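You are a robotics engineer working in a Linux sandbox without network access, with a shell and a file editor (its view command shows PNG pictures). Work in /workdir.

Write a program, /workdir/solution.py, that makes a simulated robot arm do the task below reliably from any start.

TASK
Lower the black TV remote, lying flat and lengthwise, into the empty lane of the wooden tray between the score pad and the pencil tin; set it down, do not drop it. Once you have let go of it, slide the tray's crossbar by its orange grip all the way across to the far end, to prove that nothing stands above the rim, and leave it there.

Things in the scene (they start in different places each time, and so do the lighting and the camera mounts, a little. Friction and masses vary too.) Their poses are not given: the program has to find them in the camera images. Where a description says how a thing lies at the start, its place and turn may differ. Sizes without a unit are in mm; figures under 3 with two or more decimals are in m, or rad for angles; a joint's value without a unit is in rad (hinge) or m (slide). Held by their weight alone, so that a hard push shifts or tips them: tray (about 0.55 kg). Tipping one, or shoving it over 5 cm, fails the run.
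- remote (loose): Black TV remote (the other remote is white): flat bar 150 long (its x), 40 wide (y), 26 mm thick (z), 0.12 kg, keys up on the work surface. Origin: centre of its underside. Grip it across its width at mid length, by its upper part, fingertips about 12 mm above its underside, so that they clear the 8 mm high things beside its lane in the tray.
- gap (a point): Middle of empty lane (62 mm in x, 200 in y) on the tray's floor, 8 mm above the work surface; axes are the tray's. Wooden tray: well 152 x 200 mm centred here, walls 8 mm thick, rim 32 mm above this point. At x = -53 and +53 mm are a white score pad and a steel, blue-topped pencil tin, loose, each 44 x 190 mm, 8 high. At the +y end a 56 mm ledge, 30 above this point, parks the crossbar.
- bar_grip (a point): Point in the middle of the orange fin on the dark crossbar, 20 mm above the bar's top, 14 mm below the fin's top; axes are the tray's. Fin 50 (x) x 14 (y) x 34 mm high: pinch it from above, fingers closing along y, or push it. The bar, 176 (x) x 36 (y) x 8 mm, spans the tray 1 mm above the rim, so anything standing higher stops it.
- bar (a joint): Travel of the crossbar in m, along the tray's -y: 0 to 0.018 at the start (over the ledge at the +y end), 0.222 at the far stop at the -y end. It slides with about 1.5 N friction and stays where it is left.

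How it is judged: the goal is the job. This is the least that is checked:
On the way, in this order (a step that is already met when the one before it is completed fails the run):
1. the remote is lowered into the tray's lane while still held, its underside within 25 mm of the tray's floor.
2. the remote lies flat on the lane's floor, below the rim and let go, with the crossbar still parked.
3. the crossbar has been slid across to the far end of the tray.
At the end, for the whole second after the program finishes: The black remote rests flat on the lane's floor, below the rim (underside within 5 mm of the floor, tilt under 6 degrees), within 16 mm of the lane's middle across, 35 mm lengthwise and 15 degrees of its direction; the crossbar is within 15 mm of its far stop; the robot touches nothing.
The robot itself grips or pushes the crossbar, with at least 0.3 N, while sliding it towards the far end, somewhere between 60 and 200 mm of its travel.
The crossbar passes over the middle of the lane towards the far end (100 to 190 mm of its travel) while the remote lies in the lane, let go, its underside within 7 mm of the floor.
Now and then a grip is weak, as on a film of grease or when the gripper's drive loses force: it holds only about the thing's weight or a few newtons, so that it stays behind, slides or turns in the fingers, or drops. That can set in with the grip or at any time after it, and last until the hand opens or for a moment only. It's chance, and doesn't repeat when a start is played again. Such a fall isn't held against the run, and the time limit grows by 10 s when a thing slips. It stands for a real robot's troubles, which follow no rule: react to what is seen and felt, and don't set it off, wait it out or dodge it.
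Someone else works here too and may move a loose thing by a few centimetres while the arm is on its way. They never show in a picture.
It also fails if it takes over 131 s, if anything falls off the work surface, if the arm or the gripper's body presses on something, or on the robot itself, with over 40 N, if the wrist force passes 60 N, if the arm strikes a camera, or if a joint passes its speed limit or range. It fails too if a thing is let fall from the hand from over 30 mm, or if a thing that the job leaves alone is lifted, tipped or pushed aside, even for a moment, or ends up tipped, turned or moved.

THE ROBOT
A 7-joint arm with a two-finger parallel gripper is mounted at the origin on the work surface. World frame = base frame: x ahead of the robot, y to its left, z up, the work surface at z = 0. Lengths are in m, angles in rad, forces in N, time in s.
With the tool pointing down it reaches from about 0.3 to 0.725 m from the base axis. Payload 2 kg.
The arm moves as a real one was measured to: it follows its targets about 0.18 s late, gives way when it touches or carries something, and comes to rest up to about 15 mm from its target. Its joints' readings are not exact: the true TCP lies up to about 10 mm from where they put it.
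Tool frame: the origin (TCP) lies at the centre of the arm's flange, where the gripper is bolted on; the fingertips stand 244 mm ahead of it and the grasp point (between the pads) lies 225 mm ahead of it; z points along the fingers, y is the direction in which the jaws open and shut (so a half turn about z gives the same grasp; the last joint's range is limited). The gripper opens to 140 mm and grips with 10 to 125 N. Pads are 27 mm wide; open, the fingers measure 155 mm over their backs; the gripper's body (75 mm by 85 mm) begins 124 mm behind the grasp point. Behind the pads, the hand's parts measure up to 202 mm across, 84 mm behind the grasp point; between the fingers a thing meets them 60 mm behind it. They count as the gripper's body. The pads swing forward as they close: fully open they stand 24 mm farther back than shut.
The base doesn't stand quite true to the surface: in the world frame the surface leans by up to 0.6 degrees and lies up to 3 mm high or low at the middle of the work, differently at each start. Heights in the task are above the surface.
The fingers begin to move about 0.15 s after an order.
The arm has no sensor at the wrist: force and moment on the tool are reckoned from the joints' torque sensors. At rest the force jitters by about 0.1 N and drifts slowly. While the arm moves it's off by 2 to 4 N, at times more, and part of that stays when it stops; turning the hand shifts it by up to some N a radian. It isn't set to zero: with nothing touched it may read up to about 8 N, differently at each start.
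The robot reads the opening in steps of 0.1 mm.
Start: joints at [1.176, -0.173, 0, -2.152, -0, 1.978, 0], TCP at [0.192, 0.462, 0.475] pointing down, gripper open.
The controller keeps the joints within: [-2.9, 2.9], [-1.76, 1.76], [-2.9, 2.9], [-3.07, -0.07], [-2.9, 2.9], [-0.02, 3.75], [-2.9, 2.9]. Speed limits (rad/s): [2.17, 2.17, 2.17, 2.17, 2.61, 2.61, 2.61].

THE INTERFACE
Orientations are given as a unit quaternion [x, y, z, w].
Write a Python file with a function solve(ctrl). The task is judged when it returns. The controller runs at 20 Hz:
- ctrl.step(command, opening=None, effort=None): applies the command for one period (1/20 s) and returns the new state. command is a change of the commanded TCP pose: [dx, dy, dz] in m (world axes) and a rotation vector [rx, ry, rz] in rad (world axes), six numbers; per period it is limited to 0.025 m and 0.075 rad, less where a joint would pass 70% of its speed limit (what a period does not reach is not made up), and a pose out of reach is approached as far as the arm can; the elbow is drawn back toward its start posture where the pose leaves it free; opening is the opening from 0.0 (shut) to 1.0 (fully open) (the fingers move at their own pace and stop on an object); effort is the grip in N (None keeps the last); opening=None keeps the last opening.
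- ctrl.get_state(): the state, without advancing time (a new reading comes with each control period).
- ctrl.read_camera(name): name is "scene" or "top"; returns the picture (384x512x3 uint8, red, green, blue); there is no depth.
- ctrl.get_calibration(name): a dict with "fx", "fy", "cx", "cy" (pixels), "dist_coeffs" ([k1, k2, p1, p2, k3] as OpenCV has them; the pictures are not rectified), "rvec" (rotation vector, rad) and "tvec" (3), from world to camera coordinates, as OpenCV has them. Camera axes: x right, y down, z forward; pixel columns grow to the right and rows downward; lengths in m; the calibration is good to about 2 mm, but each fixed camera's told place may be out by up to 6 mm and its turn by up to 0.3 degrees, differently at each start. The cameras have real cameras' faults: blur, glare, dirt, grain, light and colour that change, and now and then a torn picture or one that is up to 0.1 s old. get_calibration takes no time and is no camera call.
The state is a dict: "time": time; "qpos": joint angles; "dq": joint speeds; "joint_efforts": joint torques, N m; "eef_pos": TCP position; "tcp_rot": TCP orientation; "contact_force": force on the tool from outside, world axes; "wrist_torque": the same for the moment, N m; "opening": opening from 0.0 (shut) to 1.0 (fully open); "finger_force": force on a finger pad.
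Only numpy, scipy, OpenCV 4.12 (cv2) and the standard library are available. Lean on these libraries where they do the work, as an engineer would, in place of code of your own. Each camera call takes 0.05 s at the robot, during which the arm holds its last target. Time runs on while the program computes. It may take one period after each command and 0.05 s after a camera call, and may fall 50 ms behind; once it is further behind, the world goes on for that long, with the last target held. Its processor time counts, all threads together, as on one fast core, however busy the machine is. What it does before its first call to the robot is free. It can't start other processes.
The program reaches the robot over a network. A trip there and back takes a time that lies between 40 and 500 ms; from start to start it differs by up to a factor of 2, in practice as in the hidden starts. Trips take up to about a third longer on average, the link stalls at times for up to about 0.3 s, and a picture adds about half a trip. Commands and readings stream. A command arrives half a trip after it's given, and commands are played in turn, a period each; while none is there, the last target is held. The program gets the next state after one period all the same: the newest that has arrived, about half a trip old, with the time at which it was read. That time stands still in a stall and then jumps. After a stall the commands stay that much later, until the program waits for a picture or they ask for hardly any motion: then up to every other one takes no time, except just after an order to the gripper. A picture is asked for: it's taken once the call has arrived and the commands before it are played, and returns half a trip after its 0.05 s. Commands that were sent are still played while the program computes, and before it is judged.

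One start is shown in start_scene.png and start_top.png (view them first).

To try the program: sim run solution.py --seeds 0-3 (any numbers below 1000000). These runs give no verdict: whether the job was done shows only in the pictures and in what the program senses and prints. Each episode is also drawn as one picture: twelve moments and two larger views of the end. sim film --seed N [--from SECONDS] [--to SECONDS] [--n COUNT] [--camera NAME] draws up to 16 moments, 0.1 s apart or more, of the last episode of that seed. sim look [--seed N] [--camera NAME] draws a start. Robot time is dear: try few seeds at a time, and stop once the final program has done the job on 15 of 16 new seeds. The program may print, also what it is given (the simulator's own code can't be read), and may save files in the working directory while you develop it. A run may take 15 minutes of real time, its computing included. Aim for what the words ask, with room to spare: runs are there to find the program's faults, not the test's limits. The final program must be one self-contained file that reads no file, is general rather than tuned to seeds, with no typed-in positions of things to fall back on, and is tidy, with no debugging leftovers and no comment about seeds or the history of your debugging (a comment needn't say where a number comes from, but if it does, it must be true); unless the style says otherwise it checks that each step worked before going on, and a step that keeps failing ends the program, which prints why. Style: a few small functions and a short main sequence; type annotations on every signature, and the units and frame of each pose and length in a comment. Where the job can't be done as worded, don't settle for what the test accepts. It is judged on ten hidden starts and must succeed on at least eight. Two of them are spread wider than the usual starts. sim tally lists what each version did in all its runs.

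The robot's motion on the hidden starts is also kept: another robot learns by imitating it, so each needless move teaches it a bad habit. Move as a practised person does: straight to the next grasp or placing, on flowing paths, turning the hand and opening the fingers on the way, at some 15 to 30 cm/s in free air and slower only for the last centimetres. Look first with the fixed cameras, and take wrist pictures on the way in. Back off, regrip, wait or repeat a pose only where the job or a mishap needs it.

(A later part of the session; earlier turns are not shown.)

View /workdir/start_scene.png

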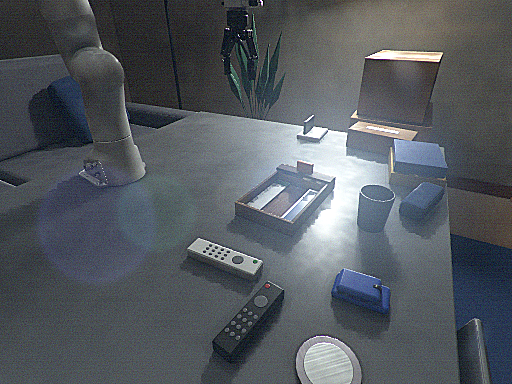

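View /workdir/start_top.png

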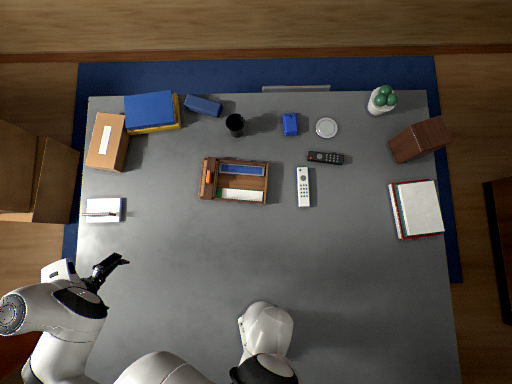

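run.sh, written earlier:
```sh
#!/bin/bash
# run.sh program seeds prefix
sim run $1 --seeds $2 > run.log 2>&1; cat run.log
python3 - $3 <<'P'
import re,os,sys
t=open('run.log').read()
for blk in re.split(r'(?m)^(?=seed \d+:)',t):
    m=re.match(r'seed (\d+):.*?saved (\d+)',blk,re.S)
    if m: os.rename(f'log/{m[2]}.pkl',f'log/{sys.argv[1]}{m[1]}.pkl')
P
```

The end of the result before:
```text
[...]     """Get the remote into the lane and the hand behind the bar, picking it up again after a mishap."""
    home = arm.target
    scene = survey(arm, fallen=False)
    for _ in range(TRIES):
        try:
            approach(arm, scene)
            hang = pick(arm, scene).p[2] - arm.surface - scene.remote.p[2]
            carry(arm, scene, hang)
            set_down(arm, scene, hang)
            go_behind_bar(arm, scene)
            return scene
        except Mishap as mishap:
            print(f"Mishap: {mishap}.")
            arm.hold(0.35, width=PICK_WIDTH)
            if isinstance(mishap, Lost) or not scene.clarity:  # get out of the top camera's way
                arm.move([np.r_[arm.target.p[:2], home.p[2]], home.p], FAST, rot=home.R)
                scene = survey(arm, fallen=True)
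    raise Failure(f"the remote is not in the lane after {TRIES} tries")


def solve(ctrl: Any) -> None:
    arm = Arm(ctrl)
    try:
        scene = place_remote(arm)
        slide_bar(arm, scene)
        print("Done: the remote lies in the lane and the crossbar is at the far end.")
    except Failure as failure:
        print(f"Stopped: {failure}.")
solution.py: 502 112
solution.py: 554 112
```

```bash
cd /workdir && cat -n solution.py | sed -n 1,330p
```

```bash
cd /workdir && cat -n solution.py | sed -n 330,700p; cat rec_tail.py; cat run.sh; cat inj_tail.py
```

```text
     1	"""Set the black remote down in the tray's lane, then slide the crossbar across.
     2	
     3	Lengths are in m, angles in rad and forces in N, unless a comment says mm.
     4	Poses are in the world frame. The cameras and the arm each place things some mm
     5	off, so what has to be exact is measured relatively: the remote against the tray
     6	in one picture, and the height of the work surface by touch.
     7	"""
     8	import itertools
     9	from dataclasses import dataclass
    10	from functools import partial
    11	from typing import Any, Callable, Sequence
    12	
    13	import cv2
    14	import numpy as np
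    15	from scipy.interpolate import BPoly
    16	from scipy.spatial.transform import Rotation
    17	
    18	Array = np.ndarray
    19	UP = np.array([0.0, 0.0, 1.0])
    20	PERIOD = 0.05          # s
    21	SETTLE = 0.55          # s until the arm has caught up with a target that has stopped
    22	TRIES = 4
    23	
    24	# The hand. Its "tip" is the point on the tool axis where the shut fingertips stand.
    25	TIP = np.array([0.0, 0.0, 0.244])  # tool frame
    26	STROKE = 0.140
    27	PICK_WIDTH = 0.096     # opening with which the remote is approached
    28	RELEASE_WIDTH = 0.049  # narrow enough to keep the fingers' backs off pad and tin
    29	HELD_WIDTHS = (0.033, 0.046)  # openings that mean the remote is between the pads
    30	GRIP_FORCE = 60.0
    31	TOUCH_FORCE = 0.3      # on a finger pad
    32	GRIP_HEIGHT = 0.013    # fingertips above the remote's underside
    33	STICTION = 0.002       # by which the arm stops short of its target
    34	SAG = 0.007            # by which the tip tends to stand nearer the base than the arm reads
    35	
    36	FAST, SLOW, CREEP = 0.28, 0.12, 0.024  # m/s
    37	ACCELERATION = 0.6     # m/s^2
    38	TURN_RATE = 1.15       # rad/s
    39	
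    40	# Tray frame: the axes of the task, origin on the work surface under the lane's middle.
    41	FLOOR, RIM, BAR_TOP = 0.008, 0.040, 0.049  # z
    42	BAR_PARKED, BAR_STOP = 0.129, -0.084       # y of the bar: middle of its start range, far stop
    43	FIN_TO_TIP = 0.0205    # y from the fin's middle to the tip while the fingers push it
    44	
    45	
    46	def boxes(*rows: Sequence[float]) -> Array:
    47	    """A shape made of boxes, each given as (x0, x1, y0, y1, z0, z1), mm in the thing's frame."""
    48	    return np.reshape(rows, (-1, 3, 2)) / 1000
    49	
    50	
    51	TRAY = boxes((-84, -76, -100, 156, 0, 40), (76, 84, -100, 156, 0, 40),  # side walls
    52	             (-84, 84, -108, -100, 0, 40), (-84, 84, 156, 164, 0, 40),  # end walls
    53	             (-76, 76, 100, 156, 0, 38),                                # ledge
    54	             (-75, -31, -95, 95, 8, 16), (31, 75, -95, 95, 8, 16))      # pad and tin
    55	BAR = boxes((-88, 88, -18, 18, 41, 49), (-25, 25, -7, 7, 49, 83))
    56	REMOTE = boxes((-74, 74, -19, 19, 0, 25))  # its edges are rounded, so it looks a little smaller
    57	FINGERS = boxes((-14, 14, 20, 30, -80, 0), (-14, 14, -30, -20, -80, 0))  # about the tip, gripping
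    58	
    59	
    60	class Failure(Exception):
    61	    """A step has failed for good."""
    62	
    63	
    64	class Mishap(Exception):
    65	    """The remote has to be picked up again, near where it was last known."""
    66	
    67	
    68	class Lost(Mishap):
    69	    """The remote has to be looked for with both cameras before it is picked up again."""
    70	
    71	
    72	@dataclass(frozen=True)
    73	class Pose:
    74	    """A thing's origin p (m) and rotation matrix R, in the world frame."""
    75	    p: Array
    76	    R: Array
    77	
    78	    def world(self, local: Any) -> Array:
    79	        return np.asarray(local) @ self.R.T + self.p
    80	
    81	    def local(self, world: Array) -> Array:
    82	        return (world - self.p) @ self.R
    83	
    84	    def moved(self, shift: Array) -> "Pose":
    85	        return Pose(self.p + shift, self.R)
    86	
    87	
    88	Body = tuple[Array, Pose]  # a shape and where it stands
    89	
    90	
    91	def turns(axis: str, limit: float, step: float) -> Array:
    92	    """Rotation matrices about one axis, from -limit to +limit degrees."""
    93	    angles = np.arange(-limit, limit + step / 2, step)
    94	    return Rotation.from_euler(axis, angles[:, None], degrees=True).as_matrix()
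    95	
    96	
    97	# ---------------------------------------------------------------- seeing
    98	
    99	class View:
   100	    """One undistorted picture in log colours, with its camera's geometry."""
   101	
   102	    def __init__(self, picture: Array, cal: dict) -> None:
   103	        k = np.array([[cal["fx"], 0, cal["cx"]], [0, cal["fy"], cal["cy"]], [0, 0, 1]])
   104	        rot = cv2.Rodrigues(np.asarray(cal["rvec"]))[0]
   105	        self.projection = k @ np.c_[rot, cal["tvec"]]
   106	        self.eye = -rot.T @ cal["tvec"]  # the camera's place, world frame
   107	        maps = cv2.initUndistortRectifyMap(k, np.asarray(cal["dist_coeffs"]), None, k,
   108	                                           picture.shape[1::-1], cv2.CV_32FC1)
   109	        log = np.log(cv2.remap(picture, *maps, cv2.INTER_CUBIC).astype(np.float32) + 25)
   110	        self.colours = cv2.GaussianBlur(log, (0, 0), 0.7)
   111	        self.tones = cv2.transform(log, np.array([[1 / 3, 1 / 3, 1 / 3], [1, -0.5, -0.5]]))
   112	
   113	    def pixels(self, points: Array) -> Array:
   114	        """Where world points appear in the picture."""
   115	        h = points @ self.projection[:, :3].T + self.projection[:, 3]
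   116	        return h[..., :2] / h[..., 2:]
   117	
   118	
   119	FACE_HEIGHT = 0.0275  # the tops of the remote's keys; also about midway up the tray's wood
   120	
   121	
   122	class Face:
   123	    """The pattern FACE_HEIGHT above a thing's origin, as brightness and redness, in cells of `cell` mm.
   124	
   125	    Shading broader than `grain` mm is ignored. High gains make faint marks count like strong ones.
   126	    """
   127	
   128	    def __init__(self, paint: Callable[[Array, Array], Array], half_size: tuple[int, int],
   129	                 cell: int, grain: int, gains: tuple[float, float]) -> None:
   130	        self.cell = cell / 1000
   131	        self.window, self.gains = (grain // cell | 1,) * 2, np.diag(gains).astype(float)
   132	        axes = [np.arange(-2 * (h // cell) * cell, 2 * (h // cell) * cell + 1) / 2 for h in half_size]
   133	        fine = cv2.GaussianBlur(paint(*np.meshgrid(*axes)), (0, 0), 2.5 + cell / 2)
   134	        self.pattern = self.detail(fine[::2 * cell, ::2 * cell].astype(np.float32))
   135	
   136	    def detail(self, tones: Array) -> Array:
   137	        return np.tanh(cv2.transform(tones - cv2.blur(tones, self.window), self.gains))
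   138	
   139	
   140	def paint_keys(x: Array, y: Array) -> Array:
   141	    """The remote's twelve keys, dial and red key at (x, y), mm in its own frame."""
   142	    spots = [(kx, ky, 3.8, (0.6, 0)) for kx in (-48, -33, -18, -3) for ky in (-11, 0, 11)]
   143	    spots += [(27, 0, 12, (0.5, 0)), (61, 10, 4.5, (0.3, 0.8))]
   144	    return sum((np.hypot(x - sx, y - sy) < r)[..., None] * np.array(tone) for sx, sy, r, tone in spots)
   145	
   146	
   147	def paint_relief(slope: Array, x: Array, y: Array) -> Array:
   148	    """The shaded flanks of the 2 mm high keys, seen from a camera at (slope, 1) in the remote's axes."""
   149	    tops = paint_keys(x, y)
   150	    flanks = (paint_keys(x - 2 * slope[0], y - 2 * slope[1])[..., 0] > 0) & (tops[..., 0] == 0)
   151	    return np.dstack([-0.6 * flanks, tops[..., 1]])
   152	
   153	
   154	def paint_wood(x: Array, y: Array) -> Array:
   155	    """The tray's bare wood at (x, y), mm in its own frame."""
   156	    covered = (abs(abs(x) - 53) < 22) & (abs(y) < 95)
   157	    return ((abs(x) < 84) & (y > -108) & (y < 164) & ~covered)[..., None] * np.array([0.0, 1.0])
   158	
   159	
   160	key_face = partial(Face, half_size=(72, 14), cell=2, grain=14, gains=(14, 14))
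   161	KEYS = key_face(paint_keys)
   162	KEYS_COARSE = Face(paint_keys, (72, 16), cell=4, grain=28, gains=(2, 1))
   163	WOOD = Face(paint_wood, (108, 186), cell=5, grain=200, gains=(0, 2))
   164	SPOT_SCORE, TRAY_SCORE, REMOTE_SCORE = 0.5, 0.4, 0.55  # least scores that count as found
   165	
   166	
   167	def correlate(view: View, face: Face, pose: Pose, reach: float) -> tuple[Array, Array]:
   168	    """A grid of shifts (x, y, 0) up to reach in the pose's axes, and how well the face fits at each."""
   169	    margin = round(reach / face.cell)
   170	    size = np.array(face.pattern.shape[1::-1]) + 2 * margin
   171	    corner = pose.world(np.r_[(1 - size) / 2 * face.cell, FACE_HEIGHT])
   172	    warp = view.projection @ np.vstack([np.c_[pose.R[:, :2] * face.cell, corner], UP])
   173	    patch = cv2.warpPerspective(view.tones, warp, size.tolist(), borderMode=cv2.BORDER_REPLICATE,
   174	                                flags=cv2.INTER_LINEAR | cv2.WARP_INVERSE_MAP)
   175	    axis = np.arange(-margin, margin + 1) * face.cell
   176	    return (np.stack(np.meshgrid(axis, axis, 0), -1).reshape(-1, 3),
   177	            cv2.matchTemplate(face.detail(patch), face.pattern, cv2.TM_CCOEFF_NORMED).ravel())
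   178	
   179	
   180	def spot(view: View, face: Face, reach: float) -> Pose | None:
   181	    """Search for a face in any turn, within reach of the middle of the arm's range."""
   182	    best, least = None, SPOT_SCORE
   183	    for rot in turns("z", 177, 6):
   184	        pose = Pose(np.array([0.5, 0.0, 0.0]), rot)
   185	        shifts, scores = correlate(view, face, pose, reach)
   186	        if scores.max() > least:
   187	            best, least = Pose(pose.world(shifts[scores.argmax()]), rot), scores.max()
   188	    return best
   189	
   190	
   191	def visible_edges(view: View, body: Body, others: Sequence[Body]) -> Array:
   192	    """A body's edges in 20 mm pieces of five world points, less those that it or others hide."""
   193	    pieces = []
   194	    for box, axis in itertools.product(body[0], range(3)):
   195	        (start, end), side, other = np.roll(box, -axis, 0)
   196	        count = 5 * max(1, round((end - start) / 0.02))
   197	        along = start + (np.arange(count) + 0.5) / count * (end - start)
   198	        pieces.append(np.roll(np.stack(np.meshgrid(side, other, along), -1), axis + 1, -1).reshape(-1, 5, 3))
   199	    edges = body[1].world(np.concatenate(pieces))
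   200	    for shape, pose in (body, *others):
   201	        points = pose.local(edges)[:, :, None, :, None]
   202	        crossings = (shape + [3e-4, -3e-4] - points) / (pose.local(view.eye)[:, None] - points)
   203	        edges = edges[~(crossings.max(4).min(3) > crossings.min(4).max(3).clip(0)).any((1, 2))]
   204	    return edges
   205	
   206	
   207	def edge_scores(view: View, body: Body, others: Sequence[Body], trials: Array) -> Array:
   208	    """The contrast along a body's edges after each trial move (own x, own y, yaw)."""
   209	    pose, edges = body[1], visible_edges(view, body, others)
   210	    if not len(edges):
   211	        return np.zeros(len(trials))
   212	    pixels, middles = view.pixels(edges), edges[:, 2]
   213	    runs = pixels[:, -1] - pixels[:, 0]
   214	    lengths = np.linalg.norm(runs, axis=1, keepdims=True)
   215	    normals = runs[:, ::-1] * [1, -1] / lengths
   216	    # Quarter pixels by which each trial moves each piece across itself.
   217	    rates = [np.sum((view.pixels(middles + 1e-3 * way) - pixels[:, 2]) * normals, 1) / 1e-3
   218	             for way in (pose.R[:, 0], pose.R[:, 1], np.cross(UP, middles - pose.p))]
   219	    moves = np.rint(4 * trials @ rates).astype(int)
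   220	    half = abs(moves).max() + 3
   221	    probes = pixels[:, None] + np.arange(-half, half + 1)[:, None, None] / 4 * normals[:, None, None]
   222	    colours = cv2.remap(view.colours, probes.reshape(len(edges), -1, 2).astype(np.float32), None,
   223	                        cv2.INTER_LINEAR, borderMode=cv2.BORDER_REPLICATE)
   224	    profiles = cv2.blur(colours.reshape(len(edges), -1, 5, 3).mean(2), (3, 1))
   225	    contrast = np.linalg.norm(np.gradient(profiles, 0.25, axis=1), axis=2)
   226	    merit = np.sqrt(contrast + 0.01) * lengths / lengths.sum()
   227	    return merit[np.arange(len(edges)), moves + half].sum(1)
   228	
   229	
   230	def bar_body(tray: Pose, bar_y: float) -> Body:
   231	    return BAR, Pose(tray.world([0, bar_y, 0]), tray.R)
   232	
   233	
   234	def find_tray(view: View, tray: Pose, reach: float, bar_y: float = BAR_PARKED) -> Pose | None:
   235	    """The tray as this camera places it, within reach of a guess; bar_y is in the tray frame."""
   236	    for span, count in ((reach, round(reach / 0.0015)), (0.002, 4)):
   237	        axis = np.linspace(-span, span, 2 * count + 1)
   238	        trials = np.stack(np.meshgrid(axis, axis, 3 * np.linspace(-span, span, 13)), -1).reshape(-1, 3)
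   239	        scores = edge_scores(view, (TRAY, tray), [bar_body(tray, bar_y)], trials)
   240	        x, y, yaw = trials[scores.argmax()]
   241	        tray = Pose(tray.world([x, y, 0]), Rotation.from_rotvec(yaw * UP).as_matrix() @ tray.R)
   242	    return tray if scores.max() > TRAY_SCORE else None
   243	
   244	
   245	def find_bar(view: View, tray: Pose, guess_y: float, reach: float) -> float:
   246	    """The bar's y in the tray frame."""
   247	    trials = np.arange(-reach, reach, 0.0005)[:, None] * [0, 1, 0]
   248	    return guess_y + trials[edge_scores(view, bar_body(tray, guess_y), [], trials).argmax(), 1]
   249	
   250	
   251	def find_remote(view: View, guess: Pose, reach: float, rotations: Array,
   252	                others: Sequence[Body] = ()) -> tuple[float, Pose]:
   253	    """Score and pose of the remote near a guess, turned by one of the rotations in its own axes.
   254	
   255	    Glare pales the keys and shade hides the outline, so keys, their relief and outline all count.
   256	    """
   257	    eye = guess.local(view.eye)
   258	    relief = key_face(partial(paint_relief, eye / eye[2]))
   259	    found = []
   260	    for turn in rotations:
   261	        pose = Pose(guess.p, guess.R @ turn)
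   262	        shifts, scores = correlate(view, KEYS, pose, reach)
   263	        scores += correlate(view, relief, pose, reach)[1] + edge_scores(view, (REMOTE, pose), others, shifts)
   264	        doubt = 0.6 * Rotation.from_matrix(turn).magnitude()
   265	        found.append((scores.max() - doubt, Pose(pose.world(shifts[scores.argmax()]), pose.R)))
   266	    return max(found, key=lambda item: item[0])
   267	
   268	
   269	def find_fallen(side: View, top: View, in_top: Pose, offset: Array, tray: Pose) -> tuple[float, Pose]:
   270	    """Score and pose, in the side view, of a remote that may lie aslant and on top of something.
   271	
   272	    It is where the two cameras' rays meet; offset leads from the top camera's placing to the side's.
   273	    """
   274	    def along_ray(view: View, pose: Pose) -> Array:
   275	        ray = view.eye - pose.p - FACE_HEIGHT * UP
   276	        return ray / ray[2]
   277	
   278	    guess, down = in_top.moved(offset), along_ray(top, in_top)
   279	    slants = (turns("z", 3, 3)[:, None] @ turns("y", 20, 5)).reshape(-1, 3, 3)
   280	    score, remote = max((find_remote(side, guess.moved(z * down), 0.02, slants, [(TRAY, tray)])
   281	                         for z in (0.005, 0.02, 0.035)), key=lambda item: item[0])
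   282	    ray = along_ray(side, remote)
   283	    height = remote.p[2] + np.linalg.lstsq(np.c_[ray, -down], guess.p - remote.p, rcond=None)[0][0]
   284	    ground = FLOOR if np.all(abs(tray.local(remote.p)[:2]) < (0.076, 0.1)) else 0.0
   285	    return score, remote.moved(ray * ((ground if height < ground + 0.006 else height) - remote.p[2]))
   286	
   287	
   288	# ---------------------------------------------------------------- moving
   289	
   290	def swing(width: float) -> float:
   291	    """How far the fingertips stand behind the tip at this opening."""
   292	    return 0.024 * (width / STROKE) ** 2.4
   293	
   294	
   295	class Arm:
   296	    """Streams the tip's target pose (world frame) and keeps the readings."""
   297	
   298	    def __init__(self, ctrl: Any) -> None:
   299	        self.ctrl = ctrl
   300	        self.states = [ctrl.get_state()]
   301	        self.target = self.hand
   302	        self.speed = 0.0
   303	        self.surface: float | None = None  # z that the arm reads at the work surface, once felt
   304	
   305	    @property
   306	    def hand(self) -> Pose:
   307	        return tip_pose(self.states[-1])
   308	
   309	    @property
   310	    def width(self) -> float:
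   311	        return self.states[-1]["opening"] * STROKE
   312	
   313	    @property
   314	    def pad_force(self) -> float:
   315	        return self.states[-1]["finger_force"]
   316	
   317	    def touching(self) -> bool:
   318	        return self.pad_force > TOUCH_FORCE
   319	
   320	    def empty(self) -> bool:
   321	        return self.width < HELD_WIDTHS[0]
   322	
   323	    def step(self, target: Pose, width: float | None = None) -> None:
   324	        shift = target.world(-TIP) - self.target.world(-TIP)
   325	        turn = Rotation.from_matrix(target.R @ self.target.R.T).as_rotvec()
   326	        opening = None if width is None else width / STROKE
   327	        self.states.append(self.ctrl.step(np.r_[shift, turn], opening, GRIP_FORCE))
   328	        self.target = target
   329	
   330	    def hold(self, seconds: float, width: float | None = None,
```

```text
   330	    def hold(self, seconds: float, width: float | None = None,
   331	             until: Callable[[], bool] = lambda: False) -> None:
   332	        self.speed = 0.0
   333	        for _ in range(round(seconds / PERIOD)):
   334	            self.step(self.target, width)
   335	            width = None
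   336	            if until():
   337	                return
   338	
   339	    def move(self, points: Sequence[Array], speed: float, end_speed: float = 0.0,
   340	             rot: Array | None = None, width: float | None = None,
   341	             until: Callable[[], bool] = lambda: False) -> bool:
   342	        """Follow the Bezier curve with these control points; True if `until` cut it short.
   343	
   344	        The hand turns to rot on the way, and the fingers go to width after a quarter of it.
   345	        """
   346	        start = self.target
   347	        curve = BPoly(np.array([start.p, *points])[:, None], [0, 1])
   348	        knots = np.linspace(0, 1, 100)
   349	        arc = np.r_[0, np.cumsum(np.linalg.norm(np.diff(curve(knots), axis=0), axis=1))]
   350	        turn = Rotation.from_matrix(np.eye(3) if rot is None else rot @ start.R.T).as_rotvec()
   351	        speed = min(speed, 0.6 * TURN_RATE * arc[-1] / (np.linalg.norm(turn) + 1e-9))
   352	        done = 0.0
   353	        while done < arc[-1]:
   354	            braking = np.sqrt(end_speed ** 2 + 1.4 * ACCELERATION * (arc[-1] - done))
   355	            self.speed = min(speed, braking, self.speed + ACCELERATION * PERIOD)
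   356	            done = min(done + self.speed * PERIOD, arc[-1])
   357	            share = np.clip((done / arc[-1] - 0.1) / 0.9, 0, 1)
   358	            turned = Rotation.from_rotvec(turn * share ** 2 * (3 - 2 * share)).as_matrix()
   359	            self.step(Pose(curve(np.interp(done, arc, knots)), turned @ start.R),
   360	                      width if done > arc[-1] / 4 else None)
   361	            if until():
   362	                self.speed = 0.0
   363	                return True
   364	        self.speed = min(self.speed, end_speed)
   365	        return False
   366	
   367	    def shift(self, offset: Array, speed: float = FAST) -> None:
   368	        self.move([self.target.p + offset], speed)
   369	
   370	    def look(self, camera: str) -> View:
   371	        picture = self.ctrl.read_camera(camera)
   372	        self.states.append(self.ctrl.get_state())
   373	        self.speed = 0.0
   374	        return View(picture, self.ctrl.get_calibration(camera))
   375	
   376	    def see(self, find: Callable[[View], Any]) -> Any:
   377	        """What `find` makes of a scene picture, or of a second one if it finds nothing; else None."""
   378	        found = find(self.look("scene"))
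   379	        return find(self.look("scene")) if found is None else found
   380	
   381	    def grip_rotation(self, thing: Pose) -> Array:
   382	        """The tool's rotation with its x along the thing's x: the nearer one the wrist allows."""
   383	        outward = thing.p / np.linalg.norm(thing.p)
   384	        options = [thing.R * [1, -1, -1], thing.R * [-1, 1, -1]]
   385	        allowed = [rot for rot in options if rot[:, 0] @ outward > np.cos(2.4)]
   386	        return max(allowed, key=lambda rot: rot[:, 0] @ self.target.R[:, 0])
   387	
   388	
   389	def tip_pose(state: dict) -> Pose:
   390	    rot = Rotation.from_quat(state["tcp_rot"]).as_matrix()
   391	    return Pose(state["eef_pos"] + rot @ TIP, rot)
   392	
   393	
   394	# ---------------------------------------------------------------- the job
   395	
   396	@dataclass
   397	class Scene:
   398	    """Tray and remote as the scene camera places them, with z counted from the work surface.
   399	
   400	    The shifts (m, world axes) lead from there to where the arm should meet them.
   401	    """
   402	    tray: Pose
   403	    remote: Pose
   404	    tray_shift: Array
   405	    remote_shift: Array
   406	    eye: Array  # the scene camera's place
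   407	    clarity: float  # the remote's score in that camera; 0 if the top camera alone has placed it
   408	    bar_y: float = BAR_PARKED  # tray frame
   409	
   410	    def tray_bodies(self) -> list[Body]:
   411	        return [(TRAY, self.tray), bar_body(self.tray, self.bar_y)]
   412	
   413	    def lane(self, height: float) -> Pose:
   414	        """The remote's pose along the lane's middle at this height, the way round that it is now."""
   415	        along = self.tray.R[:, 1] * np.copysign(1, self.tray.R[:, 1] @ self.remote.R[:, 0])
   416	        return Pose(self.tray.world(height * UP), np.c_[along, np.cross(UP, along), UP])
   417	
   418	    def centred(self, across: float, lengthwise: float) -> bool:
   419	        """Whether the remote is within these distances of the lane's middle."""
   420	        return bool(np.all(abs(self.tray.local(self.remote.p)[:2]) < (across, lengthwise)))
   421	
   422	
   423	def arm_shift(in_side: Array, in_top: Array) -> Array:
   424	    """From where the scene camera places a thing to where the arm likely reads it."""
   425	    return ((in_top - in_side) / 2 + SAG * in_top / np.linalg.norm(in_top)) * [1, 1, 0]
   426	
   427	
   428	def survey(arm: Arm, fallen: bool) -> Scene:
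   429	    """Find tray and remote with both cameras."""
   430	    for _ in range(TRIES):
   431	        top, side = arm.look("top"), arm.look("scene")
   432	        tray_top, remote_top = spot(top, WOOD, 0.42), spot(top, KEYS_COARSE, 0.55)
   433	        tray = tray_top and find_tray(side, tray_top, 0.025)
   434	        if tray and remote_top:
   435	            break
   436	    else:
   437	        raise Failure("the cameras do not show the " + ("remote with its keys up" if tray else "tray"))
   438	    offset = tray.p - tray_top.p
   439	    if fallen:
   440	        score, remote = find_fallen(side, top, remote_top, offset, tray)
   441	    else:
   442	        score, remote = find_remote(side, remote_top, 0.026, turns("z", 7.5, 1.5))
   443	    if score < REMOTE_SCORE:
   444	        score, remote = 0.0, remote_top.moved(offset)
   445	    remote_shift = arm_shift(remote.p, remote.p - offset if fallen else remote_top.p)
   446	    return Scene(tray, remote, arm_shift(tray.p, tray_top.p), remote_shift, side.eye, score)
   447	
   448	
   449	def approach(arm: Arm, scene: Scene) -> None:
   450	    """Stop just short of the remote, out of the camera's line of sight, and see if it has been moved."""
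   451	    def find(view: View) -> Pose | None:
   452	        score, remote = find_remote(view, scene.remote, 0.06, turns("z", 24, 2), scene.tray_bodies())
   453	        return remote if score > 0.6 * scene.clarity else None
   454	
   455	    away = (scene.remote.p - scene.eye) * [1, 1, 0]
   456	    hover = scene.remote.p + scene.remote_shift + 0.04 * away / np.linalg.norm(away) + 0.085 * UP
   457	    start = np.r_[arm.target.p[:2], max(arm.target.p[2], hover[2] + 0.03)]
   458	    arch = 0.15 * np.linalg.norm(hover - start) * UP
   459	    arm.move([start, hover + 0.3 * (start - hover) * [1, 1, 0] + arch, hover], FAST,
   460	             rot=arm.grip_rotation(scene.remote), width=PICK_WIDTH)
   461	    if scene.clarity:
   462	        arm.hold(0.15)
   463	        remote = arm.see(find)
   464	        if not remote:
   465	            raise Lost("the remote is no longer where it was")
   466	        scene.remote = remote
   467	
   468	
   469	def pick(arm: Arm, scene: Scene) -> Pose:
   470	    """Grip the remote; returns the hand's pose at that moment."""
   471	    remote = scene.remote.moved(scene.remote_shift)
   472	    rot = arm.grip_rotation(remote)
   473	    if arm.surface is None:
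   474	        # Cameras and joints leave the height too uncertain for this grip: feel for the surface.
   475	        arm.move([remote.p + z * UP for z in (0.085, 0.07, 0.007)], SLOW, CREEP, rot, until=arm.touching)
   476	        touched = arm.touching() or arm.move([remote.p - 0.06 * UP], CREEP, until=arm.touching)
   477	        surface = arm.hand.p[2] + swing(PICK_WIDTH)
   478	        if not touched or abs(surface) > 0.019:
   479	            raise Mishap("the fingertips did not come down on the work surface")
   480	        arm.surface = surface
   481	        arm.move([remote.p + (surface + GRIP_HEIGHT + STICTION) * UP], 0.15)
   482	    else:
   483	        grip = remote.world(GRIP_HEIGHT * UP) + arm.surface * UP
   484	        arm.move([grip + z * remote.R[:, 2] for z in (0.07, 0.06, 0)], SLOW, rot=rot, until=arm.touching)
   485	    arm.hold(0.2)
   486	    arm.hold(1.8, width=0.0, until=lambda: arm.pad_force > GRIP_FORCE / 2 or arm.empty())
   487	    if arm.empty() or arm.width > HELD_WIDTHS[1] or arm.pad_force < GRIP_FORCE / 2:
   488	        raise Mishap("the fingers have no firm hold of the remote")
   489	    return arm.hand
   490	
   491	
   492	def carry(arm: Arm, scene: Scene, hang: float) -> None:
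   493	    """Bring the remote, which hangs this far below the tip, just above the rim over the lane."""
   494	    start, remote = arm.target, scene.remote
   495	    lane = scene.lane(arm.surface + hang + RIM + 0.015).moved(scene.tray_shift)
   496	    over = np.r_[start.p[:2], max(lane.p[2], start.p[2] + 0.03)]
   497	    points = [over + 0.03 * UP, (over + lane.p) / 2 + 0.02 * UP, lane.p + 0.04 * UP, lane.p]
   498	    if not arm.move(points, FAST, rot=arm.grip_rotation(lane), until=arm.empty):
   499	        arm.hold(SETTLE, until=arm.empty)
   500	    if arm.empty():
   501	        travelled = np.linalg.norm((arm.hand.p - start.p)[:2])
   502	        raise (Lost if travelled > 0.04 or remote.p[2] > 0 else Mishap)("the remote slipped out of the fingers")
   503	    scene.remote = Pose(lane.p, arm.target.R @ start.R.T @ remote.R)
   504	
   505	
   506	def look_at_held(arm: Arm, scene: Scene, height: Callable[[], float]) -> None:
   507	    """Place tray and held remote from one picture; the remote may have swivelled between the pads."""
   508	    def find(view: View) -> Pose | None:
   509	        tray = find_tray(view, scene.tray, 0.008)
   510	        if not tray:
   511	            return None
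   512	        scene.tray, hand = tray, arm.hand.moved(-scene.tray_shift - arm.surface * UP)
   513	        guess = Pose(np.r_[hand.p[:2], height()], hand.R * np.sign(np.diag(hand.R.T @ scene.remote.R)))
   514	        others = [(FINGERS, hand), *scene.tray_bodies()]
   515	        return find_remote(view, guess, 0.03, turns("y", 20, 4), others)[1]
   516	
   517	    remote = arm.see(find)
   518	    if arm.empty():
   519	        raise Lost("the remote slipped out of the fingers")
   520	    if not remote:
   521	        raise Failure("the camera does not show the tray")
   522	    scene.remote = remote
   523	
   524	
   525	def set_down(arm: Arm, scene: Scene, hang: float) -> None:
   526	    """Lower the remote until it bears on the lane's floor, in the middle, and let go."""
   527	    for _ in range(TRIES):
   528	        look_at_held(arm, scene, lambda: arm.hand.p[2] - arm.surface - hang)
   529	        lane, remote = scene.lane(FLOOR), scene.remote
   530	        rot = lane.R @ remote.R.T @ arm.target.R if remote.R[2, 2] < np.cos(0.11) else arm.target.R
   531	        goal = np.r_[(arm.target.p + lane.p - remote.p)[:2], arm.surface + hang + FLOOR]
   532	        arm.move([goal + 0.04 * UP, goal + 0.008 * UP], SLOW, CREEP, rot, until=arm.empty)
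   533	        for depth in (0.017, 0.006, 0.006):
   534	            arm.move([arm.target.p - depth * UP], CREEP, until=arm.empty)
   535	            arm.hold(0.35)
   536	            look_at_held(arm, scene, lambda: FLOOR)
   537	            bearing = arm.hand.p[2] - arm.target.p[2] > 2 * STICTION
   538	            if bearing:
   539	                break
   540	        if bearing and scene.centred(0.008, 0.02):
   541	            arm.surface += np.clip(arm.hand.p[2] - hang - FLOOR - arm.surface, -0.004, 0.004)
   542	            arm.move([arm.hand.p + STICTION * UP], SLOW)  # stop pressing
   543	            arm.hold(0.35, width=RELEASE_WIDTH)
   544	            return
   545	        arm.shift(0.035 * UP)
   546	        arm.hold(SETTLE)
   547	    raise Failure("the remote does not come to rest in the middle of the lane")
   548	
   549	
   550	def go_behind_bar(arm: Arm, scene: Scene) -> None:
   551	    """Hop over the fin with the fingers shut, and check that the remote lies in the lane."""
   552	    def find(view: View) -> float | None:
   553	        scene.tray = find_tray(view, scene.tray, 0.012) or scene.tray
   554	        score, scene.remote = find_remote(view, scene.lane(FLOOR), 0.036, turns("z", 8, 2), scene.tray_bodies())
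   555	        in_lane = score > REMOTE_SCORE and scene.centred(0.013, 0.028)
   556	        return find_bar(view, scene.tray, BAR_PARKED, 0.01) if in_lane else None
   557	
   558	    behind = scene.tray.world([0, BAR_PARKED + FIN_TO_TIP + 0.026, arm.surface + BAR_TOP + 0.012])
   559	    behind += scene.tray_shift
   560	    apex = arm.surface + 0.145
   561	    arm.move([np.r_[arm.target.p[:2], apex], np.r_[behind[:2], apex], behind], FAST,
   562	             rot=arm.grip_rotation(scene.lane(FLOOR)), width=0.0)
   563	    bar_y = arm.see(find)
   564	    if bar_y is None:
   565	        raise Lost("the remote does not lie flat in the lane")
   566	    scene.bar_y = bar_y
   567	
   568	
   569	def slide_bar(arm: Arm, scene: Scene) -> None:
   570	    """Push the fin to the far stop. The fingertips lean on the bar, so that the tray stays put."""
   571	    def find(view: View) -> float | None:
   572	        tray = find_tray(view, scene.tray, 0.025, BAR_STOP)
   573	        return tray and find_bar(view, tray, BAR_STOP + 0.015, 0.025)
   574	
   575	    ahead, start, first = -scene.tray.R[:, 1], arm.target.p, len(arm.states)
   576	    leaning = np.r_[start[:2], arm.surface + BAR_TOP - 0.007]
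   577	    arm.move([start + 0.035 * ahead], 0.06, 0.06)
   578	    arm.move([start + 0.045 * ahead, leaning + 0.05 * ahead, leaning + 0.07 * ahead], 0.09, 0.09)
   579	    arm.move([leaning + 0.19 * ahead], SLOW, SLOW)
   580	    touches = [tip_pose(state).p for state in arm.states[first:] if state["finger_force"] > TOUCH_FORCE]
   581	    if not touches:
   582	        raise Failure("the fingers did not meet the crossbar's grip")
   583	    left = (touches[0] - arm.target.p) @ ahead + scene.bar_y - BAR_STOP
   584	    for _ in range(TRIES):
   585	        arm.shift((left + 0.007) * ahead, SLOW)  # the arm's give takes up the extra
   586	        end = arm.target.p
   587	        arm.shift(0.07 * UP - 0.02 * ahead)
   588	        bar_y = arm.see(find)
   589	        if bar_y is None:
   590	            raise Failure("the camera does not show the tray")
   591	        if bar_y - BAR_STOP < 0.008:
   592	            return
   593	        arm.move([end - 0.008 * ahead], SLOW)
   594	        left = bar_y - BAR_STOP + 0.008
   595	    raise Failure("the crossbar does not reach the far stop")
   596	
   597	
   598	def place_remote(arm: Arm) -> Scene:
   599	    """Get the remote into the lane and the hand behind the bar, picking it up again after a mishap."""
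   600	    home = arm.target
   601	    scene = survey(arm, fallen=False)
   602	    for _ in range(TRIES):
   603	        try:
   604	            approach(arm, scene)
   605	            hang = pick(arm, scene).p[2] - arm.surface - scene.remote.p[2]
   606	            carry(arm, scene, hang)
   607	            set_down(arm, scene, hang)
   608	            go_behind_bar(arm, scene)
   609	            return scene
   610	        except Mishap as mishap:
   611	            print(f"Mishap: {mishap}.")
   612	            arm.hold(0.35, width=PICK_WIDTH)
   613	            if isinstance(mishap, Lost) or not scene.clarity:  # get out of the top camera's way
   614	                arm.move([np.r_[arm.target.p[:2], home.p[2]], home.p], FAST, rot=home.R)
   615	                scene = survey(arm, fallen=True)
   616	    raise Failure(f"the remote is not in the lane after {TRIES} tries")
   617	
   618	
   619	def solve(ctrl: Any) -> None:
   620	    arm = Arm(ctrl)
   621	    try:
   622	        scene = place_remote(arm)
   623	        slide_bar(arm, scene)
   624	        print("Done: the remote lies in the lane and the crossbar is at the far end.")
   625	    except Failure as failure:
   626	        print(f"Stopped: {failure}.")

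import pickle
np.set_printoptions(suppress=True,linewidth=200,precision=1)
_T={'tag':'start','log':[],'pics':[],'arm':None,'calls':[]}
class _Rec:
    def __init__(s,c): s.c=c
    def get_state(s): return s.c.get_state()
    def get_calibration(s,n): return s.c.get_calibration(n)
    def step(s,*a):
        st=s.c.step(*a); t=_T['arm'].target
        _T['log'].append((_T['tag'],t.world(-TIP),np.arctan2(t.R[1,0],t.R[0,0]),st)); return st
    def read_camera(s,n):
        im=s.c.read_camera(n); _T['pics'].append((_T['tag'],n,im,s.c.get_state())); return im
_now=lambda:_T['arm'].states[-1]['time']
_f=lambda p:np.r_[p.p*1000,np.degrees([np.arctan2(p.R[1,0],p.R[0,0]),np.arcsin(p.R[2,0])])]
def _wrap(name):
    g=globals()[name]
    def w(*a,**k):
        _T['arm']=a[0]; _T['tag']=name; r=g(*a,**k); arm=a[0]
        if name=='survey': _T['scene']=r; print('%.1f survey'%_now(),_f(r.tray),_f(r.remote),r.tray_shift*1e3,r.remote_shift*1e3)
        sc=a[1] if len(a)>1 else None
        if name=='pick': print('%.1f pick surface %.1f hang %.1f w %.1f'%(_now(),arm.surface*1e3,(r.p[2]-arm.surface-sc.remote.p[2])*1e3,arm.width*1e3),'hand-remote',(sc.remote.moved(sc.remote_shift).local(arm.hand.p))*1e3)
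        if name=='look_at_held': print('%.1f held'%_now(),sc.tray.local(sc.remote.p)*1e3,_f(sc.remote)[3:],'score %.2f'%_T['score'],'hand-target',(arm.hand.p-arm.target.p)*1e3,'tipz %.1f'%((arm.hand.p[2]-arm.surface)*1e3),'rem-hand',(sc.remote.p+sc.tray_shift-arm.hand.p)[:2]*1e3,'tray',_f(sc.tray)[[0,1,3]])
        if name=='approach': print('%.1f approach'%_now(),_f(sc.remote),'score %.2f'%_T['score'])
        if name=='go_behind_bar': print('%.1f behind bar %.1f'%(_now(),sc.bar_y*1e3),'remote',sc.tray.local(sc.remote.p)*1e3,_f(sc.remote)[3:],'score %.2f'%_T['score'],'tray',_f(sc.tray)[[0,1,3]])
        return r
    globals()[name]=w
for _n in('survey','approach','pick','carry','look_at_held','set_down','go_behind_bar','slide_bar'): _wrap(_n)
_m=find_remote
def find_remote(*a):
    r=_m(*a); _T['score']=r[0]; return r
_fb=find_bar
def find_bar(v,t,*a):
    r=_fb(v,t,*a)
    if _T['tag']=='slide_bar': print('%.1f bar at %.1f'%(_now(),r*1e3),'tray',_f(t)[[0,1,3]])
    return r
_solve=solve
def solve(ctrl):
    try: _solve(_Rec(ctrl))
    finally:
        k='%d'%abs(ctrl.get_calibration('top')['tvec'][0]*1e9); print('saved',k)
        pickle.dump(dict(log=_T['log'],pics=_T['pics'],cal={n:ctrl.get_calibration(n) for n in('scene','top')}),open(f'/workdir/log/{k}.pkl','wb'))
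#!/bin/bash
# run.sh program seeds prefix
sim run $1 --seeds $2 > run.log 2>&1; cat run.log
python3 - $3 <<'P'
import re,os,sys
t=open('run.log').read()
for blk in re.split(r'(?m)^(?=seed \d+:)',t):
    m=re.match(r'seed (\d+):.*?saved (\d+)',blk,re.S)
    if m: os.rename(f'log/{m[2]}.pkl',f'log/{sys.argv[1]}{m[1]}.pkl')
P

_I={'n':0,'done':False,'k':0}
_st=_Rec.step
def _step(s,cmd,opening,effort):
    if _T['tag']=='carry' and not _I['done']:
        arm=_T['arm'];sc=_T['scene'];d=np.linalg.norm((arm.target.p-sc.tray.p)[:2]);_I['n']+=1
        if _I['k'] or (_I['n']==2 if DROP<0 else d<DROP):
            _I['k']+=1
            if _I['k']==1: opening=.05/.14;print('inject',_now())
            if _I['k']==(10 if DROP<0 else 4): opening=0.;_I['done']=True
    return _st(s,cmd,opening,effort)
_Rec.step=_step
```

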